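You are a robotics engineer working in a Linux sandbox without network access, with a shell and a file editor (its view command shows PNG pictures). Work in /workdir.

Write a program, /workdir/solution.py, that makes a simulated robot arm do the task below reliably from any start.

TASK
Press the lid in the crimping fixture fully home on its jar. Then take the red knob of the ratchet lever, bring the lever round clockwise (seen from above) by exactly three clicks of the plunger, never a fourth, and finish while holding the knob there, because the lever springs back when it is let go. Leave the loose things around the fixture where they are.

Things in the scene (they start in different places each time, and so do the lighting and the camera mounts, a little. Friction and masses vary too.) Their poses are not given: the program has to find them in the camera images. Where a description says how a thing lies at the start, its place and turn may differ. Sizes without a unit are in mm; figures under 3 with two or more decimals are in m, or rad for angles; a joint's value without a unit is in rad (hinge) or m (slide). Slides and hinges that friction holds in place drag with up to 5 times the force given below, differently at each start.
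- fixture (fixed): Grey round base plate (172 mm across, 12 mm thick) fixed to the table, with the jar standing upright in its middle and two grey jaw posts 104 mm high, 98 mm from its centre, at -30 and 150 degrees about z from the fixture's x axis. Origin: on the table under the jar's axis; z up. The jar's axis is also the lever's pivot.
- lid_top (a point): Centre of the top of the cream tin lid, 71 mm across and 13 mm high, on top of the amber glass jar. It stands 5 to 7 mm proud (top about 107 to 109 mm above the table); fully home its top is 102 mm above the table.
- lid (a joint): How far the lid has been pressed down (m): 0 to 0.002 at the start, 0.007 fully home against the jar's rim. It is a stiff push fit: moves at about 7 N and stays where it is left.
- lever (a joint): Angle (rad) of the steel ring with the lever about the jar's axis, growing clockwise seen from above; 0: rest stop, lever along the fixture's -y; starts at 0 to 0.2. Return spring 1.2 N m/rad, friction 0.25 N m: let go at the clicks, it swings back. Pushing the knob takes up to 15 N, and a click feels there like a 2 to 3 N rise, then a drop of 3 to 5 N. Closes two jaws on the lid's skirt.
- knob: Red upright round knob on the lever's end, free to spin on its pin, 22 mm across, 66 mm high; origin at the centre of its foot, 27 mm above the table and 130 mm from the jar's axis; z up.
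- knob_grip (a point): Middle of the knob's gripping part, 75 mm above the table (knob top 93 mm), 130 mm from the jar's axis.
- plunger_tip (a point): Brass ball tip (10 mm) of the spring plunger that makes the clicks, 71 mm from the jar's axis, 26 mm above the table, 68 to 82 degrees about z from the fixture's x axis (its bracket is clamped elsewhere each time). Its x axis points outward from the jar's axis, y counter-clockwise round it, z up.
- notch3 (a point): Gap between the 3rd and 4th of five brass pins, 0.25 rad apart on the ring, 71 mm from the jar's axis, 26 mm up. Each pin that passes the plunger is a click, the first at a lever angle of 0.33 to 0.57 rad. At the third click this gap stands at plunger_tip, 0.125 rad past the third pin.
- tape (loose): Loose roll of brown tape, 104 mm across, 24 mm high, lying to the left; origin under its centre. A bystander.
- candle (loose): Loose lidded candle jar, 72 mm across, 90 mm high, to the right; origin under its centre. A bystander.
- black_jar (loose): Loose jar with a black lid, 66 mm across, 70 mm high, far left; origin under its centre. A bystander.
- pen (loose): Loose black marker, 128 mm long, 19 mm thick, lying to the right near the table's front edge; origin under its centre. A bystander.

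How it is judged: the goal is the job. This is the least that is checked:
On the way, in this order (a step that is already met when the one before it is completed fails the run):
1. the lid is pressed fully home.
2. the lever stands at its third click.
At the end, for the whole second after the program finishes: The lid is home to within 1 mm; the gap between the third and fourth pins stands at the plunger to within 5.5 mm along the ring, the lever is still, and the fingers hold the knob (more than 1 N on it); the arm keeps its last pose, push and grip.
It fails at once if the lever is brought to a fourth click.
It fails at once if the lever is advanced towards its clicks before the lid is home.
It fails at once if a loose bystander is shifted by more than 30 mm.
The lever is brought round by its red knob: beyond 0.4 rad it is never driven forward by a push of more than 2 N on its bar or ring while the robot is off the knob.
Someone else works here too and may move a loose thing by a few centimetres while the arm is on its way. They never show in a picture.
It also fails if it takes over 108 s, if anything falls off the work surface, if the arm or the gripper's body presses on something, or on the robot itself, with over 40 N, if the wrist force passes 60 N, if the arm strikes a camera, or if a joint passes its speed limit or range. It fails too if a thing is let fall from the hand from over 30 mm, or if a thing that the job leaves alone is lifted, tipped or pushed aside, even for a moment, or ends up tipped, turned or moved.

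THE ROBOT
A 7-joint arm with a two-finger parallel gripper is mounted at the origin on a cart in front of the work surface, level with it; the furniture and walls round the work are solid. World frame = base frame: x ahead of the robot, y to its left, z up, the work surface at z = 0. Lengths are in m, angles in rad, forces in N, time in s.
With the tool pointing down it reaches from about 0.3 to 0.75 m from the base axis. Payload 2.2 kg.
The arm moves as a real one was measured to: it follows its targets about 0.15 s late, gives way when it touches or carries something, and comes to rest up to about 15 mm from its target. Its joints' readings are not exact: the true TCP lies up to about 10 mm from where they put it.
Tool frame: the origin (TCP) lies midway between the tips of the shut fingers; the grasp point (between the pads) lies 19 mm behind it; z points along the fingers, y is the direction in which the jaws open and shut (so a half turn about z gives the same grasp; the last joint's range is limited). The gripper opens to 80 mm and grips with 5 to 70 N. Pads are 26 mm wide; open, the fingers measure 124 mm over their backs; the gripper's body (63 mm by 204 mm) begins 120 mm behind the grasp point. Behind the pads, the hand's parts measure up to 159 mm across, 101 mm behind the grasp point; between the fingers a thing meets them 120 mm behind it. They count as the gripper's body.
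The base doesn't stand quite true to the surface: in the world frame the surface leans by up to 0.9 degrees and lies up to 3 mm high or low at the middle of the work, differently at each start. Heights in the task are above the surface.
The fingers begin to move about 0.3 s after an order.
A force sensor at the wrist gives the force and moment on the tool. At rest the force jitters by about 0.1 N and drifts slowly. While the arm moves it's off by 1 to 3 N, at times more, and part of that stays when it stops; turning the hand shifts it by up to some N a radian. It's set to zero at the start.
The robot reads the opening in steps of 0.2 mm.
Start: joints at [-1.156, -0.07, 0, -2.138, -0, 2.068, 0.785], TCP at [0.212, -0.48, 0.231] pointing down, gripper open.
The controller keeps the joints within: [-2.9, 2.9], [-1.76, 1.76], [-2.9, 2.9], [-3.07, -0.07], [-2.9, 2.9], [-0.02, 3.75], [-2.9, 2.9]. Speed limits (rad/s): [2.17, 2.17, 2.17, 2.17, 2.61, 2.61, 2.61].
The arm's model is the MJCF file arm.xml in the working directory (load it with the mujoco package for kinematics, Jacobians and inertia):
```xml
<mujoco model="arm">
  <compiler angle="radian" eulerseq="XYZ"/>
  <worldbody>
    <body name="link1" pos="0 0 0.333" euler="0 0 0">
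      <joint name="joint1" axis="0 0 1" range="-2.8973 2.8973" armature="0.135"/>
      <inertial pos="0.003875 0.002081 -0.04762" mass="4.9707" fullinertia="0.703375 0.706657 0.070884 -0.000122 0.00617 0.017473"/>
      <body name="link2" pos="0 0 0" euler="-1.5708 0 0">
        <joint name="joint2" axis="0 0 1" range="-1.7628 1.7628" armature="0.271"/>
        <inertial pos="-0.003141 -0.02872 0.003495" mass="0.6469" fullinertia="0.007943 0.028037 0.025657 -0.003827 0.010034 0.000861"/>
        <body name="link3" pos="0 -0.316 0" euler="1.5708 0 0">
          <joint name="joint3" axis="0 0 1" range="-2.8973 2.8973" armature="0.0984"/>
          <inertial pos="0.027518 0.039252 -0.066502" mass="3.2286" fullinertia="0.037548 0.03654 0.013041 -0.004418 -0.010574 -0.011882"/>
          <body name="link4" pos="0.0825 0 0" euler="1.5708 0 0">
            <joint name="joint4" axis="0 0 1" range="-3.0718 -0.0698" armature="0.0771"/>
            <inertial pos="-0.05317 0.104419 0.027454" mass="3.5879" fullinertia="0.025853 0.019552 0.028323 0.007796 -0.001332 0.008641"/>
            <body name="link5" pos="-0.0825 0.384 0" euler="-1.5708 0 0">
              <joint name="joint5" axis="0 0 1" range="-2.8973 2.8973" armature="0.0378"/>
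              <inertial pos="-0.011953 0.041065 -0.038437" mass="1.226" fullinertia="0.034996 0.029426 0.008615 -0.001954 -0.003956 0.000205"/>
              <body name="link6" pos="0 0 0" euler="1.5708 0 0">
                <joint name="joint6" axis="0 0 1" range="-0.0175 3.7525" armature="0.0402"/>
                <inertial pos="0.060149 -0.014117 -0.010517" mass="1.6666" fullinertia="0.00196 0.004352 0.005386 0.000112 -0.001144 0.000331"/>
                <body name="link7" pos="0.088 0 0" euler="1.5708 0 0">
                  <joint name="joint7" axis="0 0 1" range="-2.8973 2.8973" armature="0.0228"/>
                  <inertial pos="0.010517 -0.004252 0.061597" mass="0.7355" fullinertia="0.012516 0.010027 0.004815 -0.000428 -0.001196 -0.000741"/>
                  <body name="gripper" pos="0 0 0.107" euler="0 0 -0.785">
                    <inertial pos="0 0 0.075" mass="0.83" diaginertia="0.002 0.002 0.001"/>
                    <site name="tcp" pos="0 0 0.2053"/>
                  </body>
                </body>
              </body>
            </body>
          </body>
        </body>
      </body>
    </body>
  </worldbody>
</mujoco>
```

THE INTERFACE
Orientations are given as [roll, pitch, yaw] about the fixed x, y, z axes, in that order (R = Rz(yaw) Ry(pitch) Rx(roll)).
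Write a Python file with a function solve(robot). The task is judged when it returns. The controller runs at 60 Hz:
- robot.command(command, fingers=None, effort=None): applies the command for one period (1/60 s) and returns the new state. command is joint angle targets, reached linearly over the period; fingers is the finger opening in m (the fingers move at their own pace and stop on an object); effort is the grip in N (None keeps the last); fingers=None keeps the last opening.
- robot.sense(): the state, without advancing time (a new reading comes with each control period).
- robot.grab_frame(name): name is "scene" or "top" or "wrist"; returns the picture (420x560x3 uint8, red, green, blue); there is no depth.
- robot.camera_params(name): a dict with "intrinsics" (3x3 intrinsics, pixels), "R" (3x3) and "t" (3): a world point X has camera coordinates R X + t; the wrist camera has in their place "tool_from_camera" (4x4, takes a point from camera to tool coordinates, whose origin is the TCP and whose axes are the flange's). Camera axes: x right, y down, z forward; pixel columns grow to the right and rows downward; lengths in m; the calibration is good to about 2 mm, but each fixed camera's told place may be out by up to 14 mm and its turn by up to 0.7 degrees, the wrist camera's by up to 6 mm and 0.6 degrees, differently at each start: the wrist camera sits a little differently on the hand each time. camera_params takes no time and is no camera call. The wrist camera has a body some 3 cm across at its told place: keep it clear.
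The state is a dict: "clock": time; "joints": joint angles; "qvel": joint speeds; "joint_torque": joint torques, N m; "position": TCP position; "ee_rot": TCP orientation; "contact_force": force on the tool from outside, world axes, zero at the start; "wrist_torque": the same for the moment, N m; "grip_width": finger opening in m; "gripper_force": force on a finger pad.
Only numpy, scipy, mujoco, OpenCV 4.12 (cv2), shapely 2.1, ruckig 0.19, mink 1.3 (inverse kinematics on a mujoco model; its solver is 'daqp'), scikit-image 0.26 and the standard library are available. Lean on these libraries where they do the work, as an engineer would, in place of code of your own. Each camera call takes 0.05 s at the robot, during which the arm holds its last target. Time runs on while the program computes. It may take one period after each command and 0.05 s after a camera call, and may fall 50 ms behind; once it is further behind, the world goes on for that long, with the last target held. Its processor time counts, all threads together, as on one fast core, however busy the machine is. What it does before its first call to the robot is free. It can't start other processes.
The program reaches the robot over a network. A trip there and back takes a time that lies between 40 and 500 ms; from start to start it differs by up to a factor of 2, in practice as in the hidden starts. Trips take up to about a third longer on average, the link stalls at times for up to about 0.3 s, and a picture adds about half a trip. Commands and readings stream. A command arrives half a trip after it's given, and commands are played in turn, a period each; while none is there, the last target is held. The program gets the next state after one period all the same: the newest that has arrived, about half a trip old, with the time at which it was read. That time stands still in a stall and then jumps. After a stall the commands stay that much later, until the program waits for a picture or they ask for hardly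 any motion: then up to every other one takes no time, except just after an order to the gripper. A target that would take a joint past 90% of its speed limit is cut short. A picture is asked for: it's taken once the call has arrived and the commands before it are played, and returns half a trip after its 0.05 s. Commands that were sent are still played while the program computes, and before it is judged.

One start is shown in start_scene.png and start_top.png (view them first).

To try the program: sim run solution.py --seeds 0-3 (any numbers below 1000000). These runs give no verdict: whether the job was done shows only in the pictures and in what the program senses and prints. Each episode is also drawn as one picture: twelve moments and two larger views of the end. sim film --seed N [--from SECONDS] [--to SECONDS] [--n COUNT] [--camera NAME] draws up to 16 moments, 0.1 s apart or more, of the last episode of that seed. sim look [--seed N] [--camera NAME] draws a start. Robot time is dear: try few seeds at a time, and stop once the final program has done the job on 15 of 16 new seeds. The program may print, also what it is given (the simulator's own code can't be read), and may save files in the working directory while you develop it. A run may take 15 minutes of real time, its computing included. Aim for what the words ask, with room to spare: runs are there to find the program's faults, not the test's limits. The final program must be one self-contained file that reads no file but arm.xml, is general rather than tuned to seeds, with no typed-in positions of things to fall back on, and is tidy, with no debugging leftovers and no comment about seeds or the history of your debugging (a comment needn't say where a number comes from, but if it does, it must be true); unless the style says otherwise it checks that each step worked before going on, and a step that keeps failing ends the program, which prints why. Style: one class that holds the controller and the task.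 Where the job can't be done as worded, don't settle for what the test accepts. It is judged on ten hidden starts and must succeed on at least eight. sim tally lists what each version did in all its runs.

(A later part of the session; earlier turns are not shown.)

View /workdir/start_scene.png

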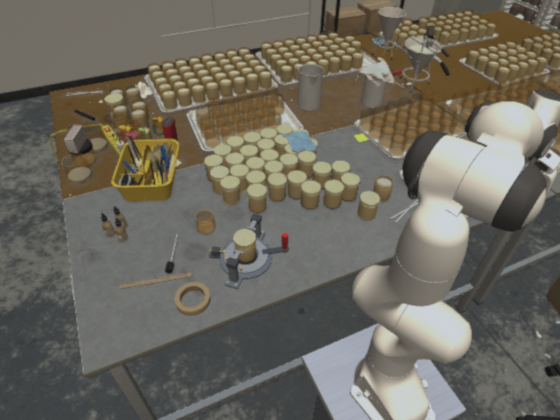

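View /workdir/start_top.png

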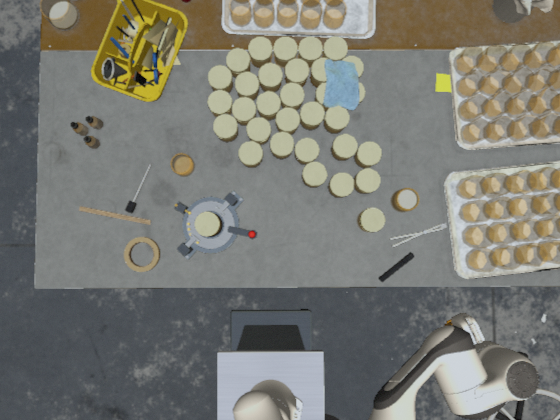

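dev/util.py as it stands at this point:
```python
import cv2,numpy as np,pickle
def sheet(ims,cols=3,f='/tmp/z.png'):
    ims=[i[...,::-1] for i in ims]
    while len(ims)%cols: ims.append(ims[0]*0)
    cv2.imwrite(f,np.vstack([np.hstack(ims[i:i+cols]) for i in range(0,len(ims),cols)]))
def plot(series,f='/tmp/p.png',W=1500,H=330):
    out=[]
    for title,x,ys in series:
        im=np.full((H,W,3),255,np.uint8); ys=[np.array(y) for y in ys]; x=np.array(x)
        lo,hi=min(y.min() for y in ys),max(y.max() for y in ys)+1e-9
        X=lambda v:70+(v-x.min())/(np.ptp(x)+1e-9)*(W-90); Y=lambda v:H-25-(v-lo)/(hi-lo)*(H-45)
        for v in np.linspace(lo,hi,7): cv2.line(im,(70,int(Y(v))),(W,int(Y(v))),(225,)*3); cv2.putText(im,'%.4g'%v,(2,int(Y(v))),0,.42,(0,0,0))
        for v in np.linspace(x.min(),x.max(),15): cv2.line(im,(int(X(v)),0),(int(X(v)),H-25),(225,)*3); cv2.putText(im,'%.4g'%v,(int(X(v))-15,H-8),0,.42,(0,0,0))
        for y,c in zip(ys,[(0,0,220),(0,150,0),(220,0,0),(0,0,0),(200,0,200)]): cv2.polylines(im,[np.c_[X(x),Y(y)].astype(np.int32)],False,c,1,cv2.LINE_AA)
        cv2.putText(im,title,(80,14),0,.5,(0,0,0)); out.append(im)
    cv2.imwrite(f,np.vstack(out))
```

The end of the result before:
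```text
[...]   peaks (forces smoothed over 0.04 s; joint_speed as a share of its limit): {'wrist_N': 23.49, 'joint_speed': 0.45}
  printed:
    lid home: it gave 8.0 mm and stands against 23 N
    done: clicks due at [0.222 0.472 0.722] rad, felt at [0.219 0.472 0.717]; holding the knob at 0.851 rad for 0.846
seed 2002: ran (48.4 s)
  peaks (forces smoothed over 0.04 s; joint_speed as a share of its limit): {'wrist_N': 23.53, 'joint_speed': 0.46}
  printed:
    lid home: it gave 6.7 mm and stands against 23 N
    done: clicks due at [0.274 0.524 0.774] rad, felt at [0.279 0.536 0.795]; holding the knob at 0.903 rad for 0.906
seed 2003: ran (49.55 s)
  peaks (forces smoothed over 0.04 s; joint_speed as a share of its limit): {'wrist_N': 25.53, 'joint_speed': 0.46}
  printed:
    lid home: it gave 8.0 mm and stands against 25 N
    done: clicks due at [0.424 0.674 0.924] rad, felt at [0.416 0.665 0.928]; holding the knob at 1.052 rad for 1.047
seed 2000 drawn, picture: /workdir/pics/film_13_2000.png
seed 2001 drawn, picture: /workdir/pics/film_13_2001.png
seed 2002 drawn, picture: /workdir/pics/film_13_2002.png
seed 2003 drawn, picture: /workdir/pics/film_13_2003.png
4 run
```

```bash
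cd /workdir; sim run solution.py --seeds 2004-2009 | grep -v drawn; sim run solution.py --seeds 2010-2015 | grep -v drawn
python - <<'E'
import cv2,glob,numpy as np
ims=[]
for s in range(2000,2016):
    im=cv2.imread(glob.glob(f'pics/film_*_{s}.png')[0]); top=im[675:,600:]
    f=top.astype(float); b,g,r=f.transpose(2,0,1)
    m=((r>170)&(r>1.12*g)&(b<.55*r)).astype(np.float32); m[:185]=0; m[300:]=0; m[:,:170]=0; m[:,330:]=0
    grey=cv2.blur(((b>=r-3)&(b>110)).astype(np.float32),(41,41)); grey[:170]=0; grey[300:]=0; grey[:,:170]=0; grey[:,350:]=0
    lid=cv2.blur(((g>1.15*b)&(g>160)&(g>.9*r)).astype(np.float32),(15,15))
    from scipy import ndimage
    red=cv2.blur(f.mean(2).astype(np.float32)<85,(1,1)) if False else None
    y,x=np.unravel_index((lid*cv2.blur((1-lid),(51,51))**2*(np.mgrid[:450,:600][0]>195)*(np.mgrid[:450,:600][0]<290)*(np.mgrid[:450,:600][1]>200)*(np.mgrid[:450,:600][1]<345)).argmax(),lid.shape)
    c=cv2.resize(top[y-42:y+42,x-50:x+34],(420,420),interpolation=cv2.INTER_CUBIC); cv2.putText(c,str(s),(5,22),0,.8,(0,0,255),2)
    c[-130:,-130:]=cv2.resize(im[675+190:675+400,160:370],(130,130)); ims.append(c)
cv2.imwrite('/tmp/z.png',np.vstack([np.hstack(ims[i:i+4]) for i in range(0,16,4)]))
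E
sim tally
```

View /tmp/z.png

```text
seed 2004: ran (49.62 s)
  peaks (forces smoothed over 0.04 s; joint_speed as a share of its limit): {'wrist_N': 25.46, 'joint_speed': 0.45}
  printed:
    lid home: it gave 8.3 mm and stands against 25 N
    done: clicks due at [0.328 0.578 0.828] rad, felt at [0.327 0.579 0.828]; holding the knob at 0.956 rad for 0.953
seed 2005: ran (49.0 s)
  peaks (forces smoothed over 0.04 s; joint_speed as a share of its limit): {'wrist_N': 25.18, 'joint_speed': 0.44}
  printed:
    lid home: it gave 8.7 mm and stands against 25 N
    done: clicks due at [0.322 0.572 0.822] rad, felt at [0.332 0.583 0.828]; holding the knob at 0.950 rad for 0.952
seed 2006: ran (48.21 s)
  peaks (forces smoothed over 0.04 s; joint_speed as a share of its limit): {'wrist_N': 23.35, 'joint_speed': 0.46}
  printed:
    lid home: it gave 6.7 mm and stands against 23 N
    done: clicks due at [0.28 0.53 0.78] rad, felt at [0.298 0.534 0.789]; holding the knob at 0.907 rad for 0.910
seed 2007: ran (50.51 s)
  peaks (forces smoothed over 0.04 s; joint_speed as a share of its limit): {'wrist_N': 23.58, 'joint_speed': 0.45}
  printed:
    lid home: it gave 7.2 mm and stands against 23 N
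    done: clicks due at [0.362 0.612 0.862] rad, felt at [0.372 0.606 0.858]; holding the knob at 0.991 rad for 0.987
seed 2008: ran (48.45 s)
  peaks (forces smoothed over 0.04 s; joint_speed as a share of its limit): {'wrist_N': 20.71, 'joint_speed': 0.46}
  printed:
    lid home: it gave 9.2 mm and stands against 20 N
    done: clicks due at [0.24 0.49 0.74] rad, felt at [0.239 0.492 0.733]; holding the knob at 0.867 rad for 0.864
seed 2009: ran (50.37 s)
  peaks (forces smoothed over 0.04 s; joint_speed as a share of its limit): {'wrist_N': 24.07, 'joint_speed': 0.47}
  printed:
    lid home: it gave 6.9 mm and stands against 23 N
    done: clicks due at [0.438 0.688 0.938] rad, felt at [0.44  0.695 0.942]; holding the knob at 1.066 rad for 1.065
6 run
seed 2010: ran (50.14 s)
  peaks (forces smoothed over 0.04 s; joint_speed as a share of its limit): {'wrist_N': 18.87, 'joint_speed': 0.46}
  printed:
    lid home: it gave 7.8 mm and stands against 18 N
    done: clicks due at [0.42 0.67 0.92] rad, felt at [0.418 0.671 0.916]; holding the knob at 1.049 rad for 1.044
seed 2011: ran (49.09 s)
  peaks (forces smoothed over 0.04 s; joint_speed as a share of its limit): {'wrist_N': 22.23, 'joint_speed': 0.45}
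  printed:
    lid home: it gave 8.4 mm and stands against 22 N
    done: clicks due at [0.422 0.672 0.922] rad, felt at [0.425 0.677 0.942]; holding the knob at 1.049 rad for 1.052
seed 2012: ran (50.72 s)
  peaks (forces smoothed over 0.04 s; joint_speed as a share of its limit): {'wrist_N': 23.91, 'joint_speed': 0.47}
  printed:
    lid home: it gave 8.4 mm and stands against 23 N
    done: clicks due at [0.376 0.626 0.876] rad, felt at [0.375 0.624 0.874]; holding the knob at 1.006 rad for 1.000
seed 2013: ran (49.68 s)
  peaks (forces smoothed over 0.04 s; joint_speed as a share of its limit): {'wrist_N': 23.24, 'joint_speed': 0.45}
  printed:
    lid home: it gave 6.6 mm and stands against 23 N
    done: clicks due at [0.444 0.694 0.944] rad, felt at [0.434 0.687 0.937]; holding the knob at 1.071 rad for 1.065
seed 2014: ran (48.29 s)
  peaks (forces smoothed over 0.04 s; joint_speed as a share of its limit): {'wrist_N': 18.48, 'joint_speed': 0.45}
  printed:
    lid home: it gave 7.0 mm and stands against 18 N
    done: clicks due at [0.336 0.586 0.836] rad, felt at [0.349 0.593 0.835]; holding the knob at 0.963 rad for 0.964
seed 2015: ran (46.84 s)
  peaks (forces smoothed over 0.04 s; joint_speed as a share of its limit): {'wrist_N': 20.43, 'joint_speed': 0.45}
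  printed:
    lid home: it gave 7.8 mm and stands against 20 N
    done: clicks due at [0.194 0.444 0.694] rad, felt at [0.199 0.439 0.694]; holding the knob at 0.821 rad for 0.819
6 run
version 1, dev/p0.py: 1 runs, on seeds 0; peak wrist force 0 N, highest fall 0 mm, largest shift of a thing to be left alone 0 mm
version 2, dev/p1.py: 1 runs, on seeds 0; peak wrist force 42 N, highest fall 0 mm, largest shift of a thing to be left alone 0 mm
version 3, dev/t.py: 2 runs, on seeds 0-1; peak wrist force 23 N, highest fall 0 mm, largest shift of a thing to be left alone 0 mm
version 4, dev/t.py: 5 runs, on seeds 110-112,116-117; peak wrist force 24 N, highest fall 0 mm, largest shift of a thing to be left alone 0 mm
version 5, solution.py as it stands: 16 runs, on seeds 2000-2015; peak wrist force 26 N, highest fall 0 mm, largest shift of a thing to be left alone 0 mm
```

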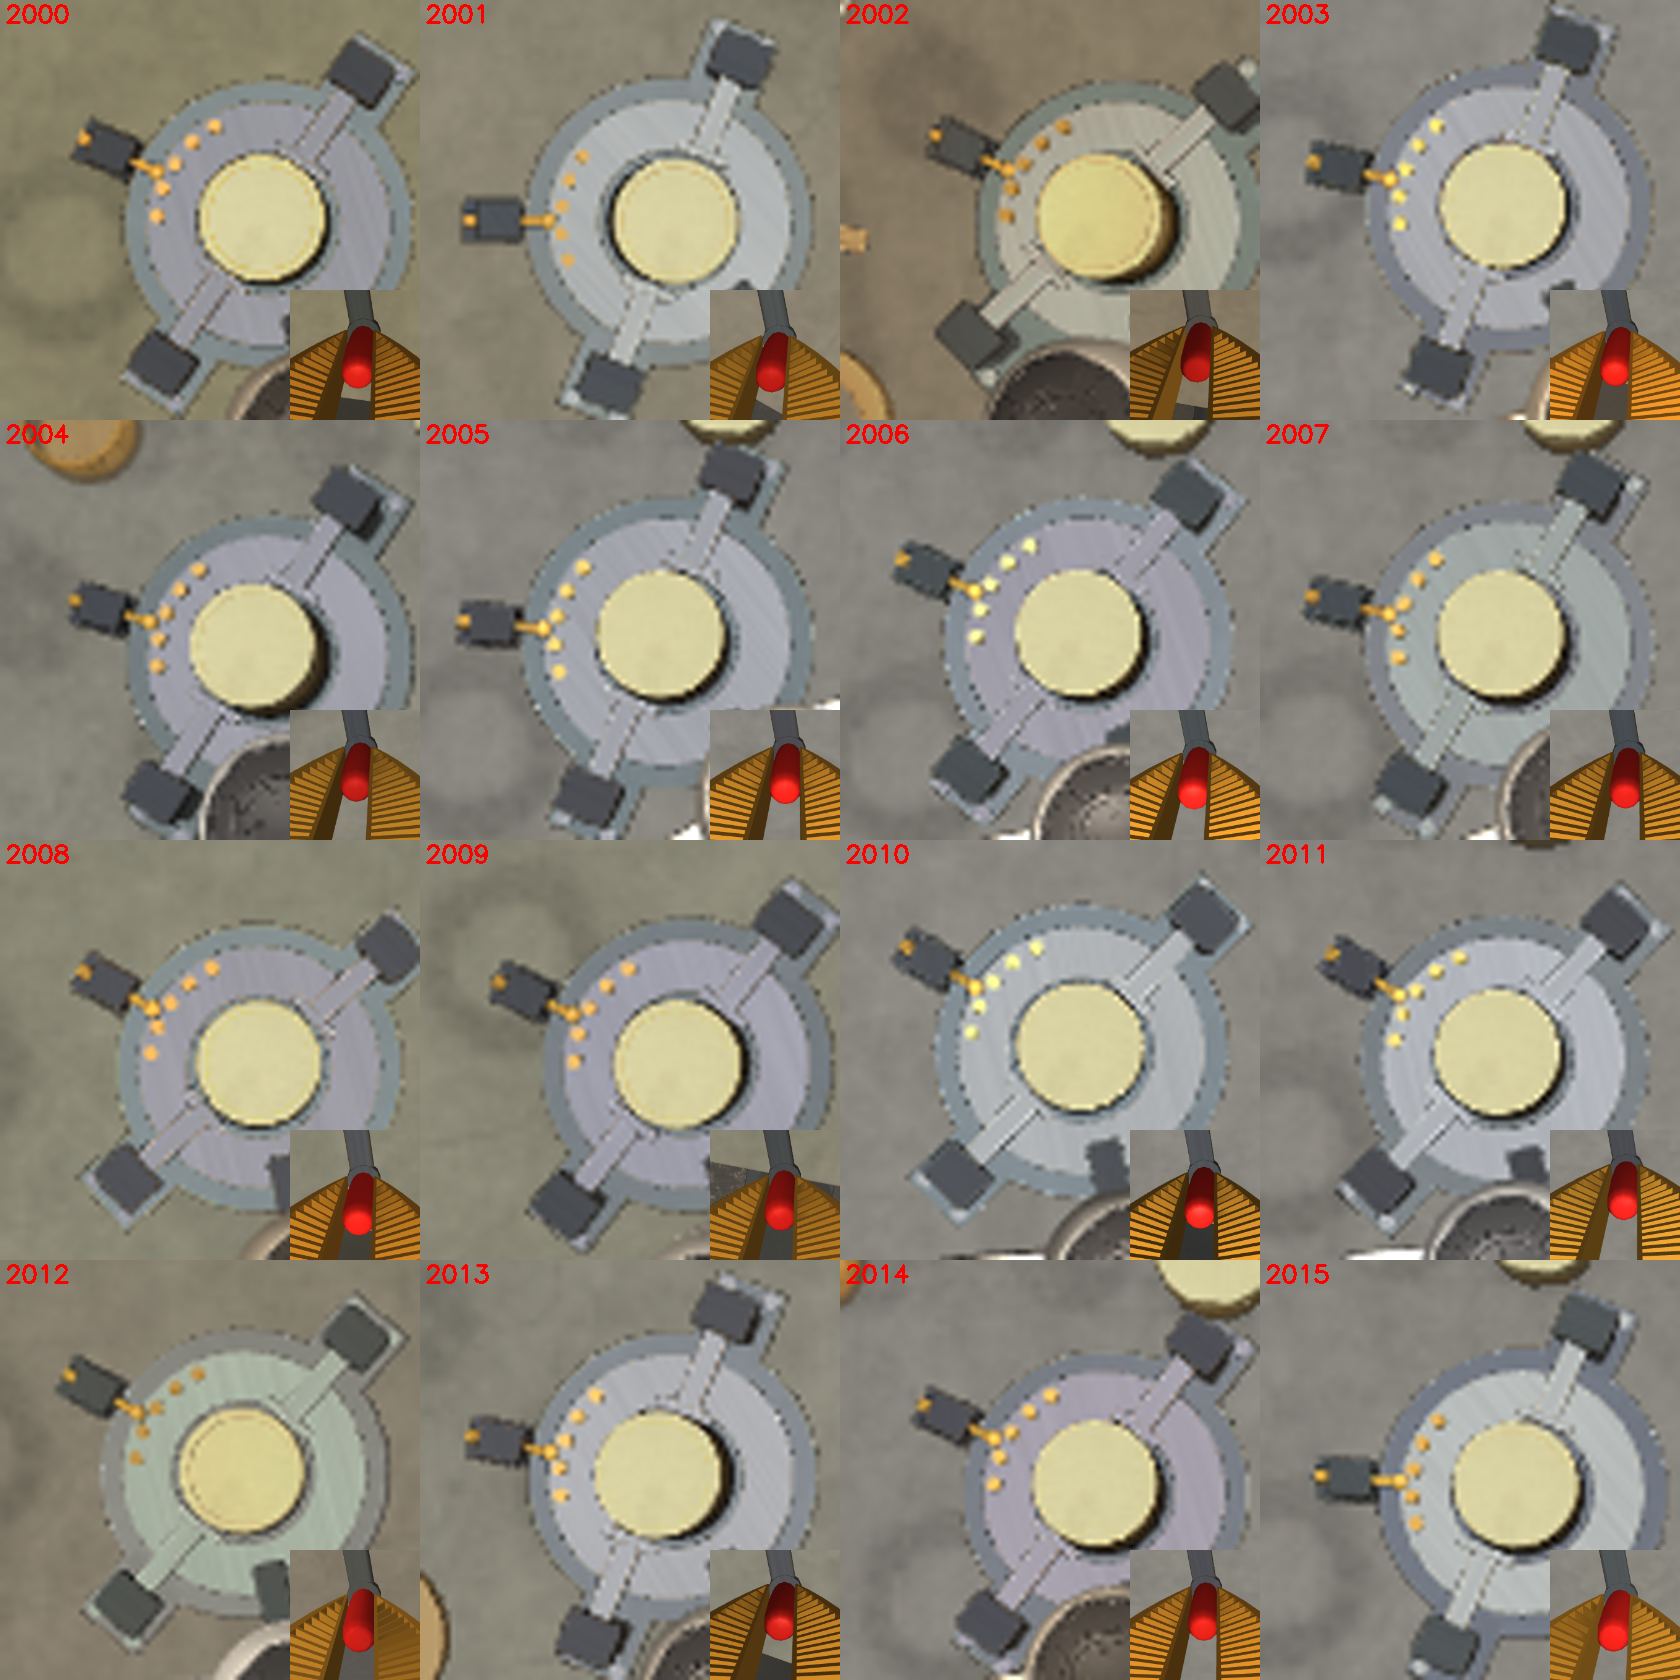

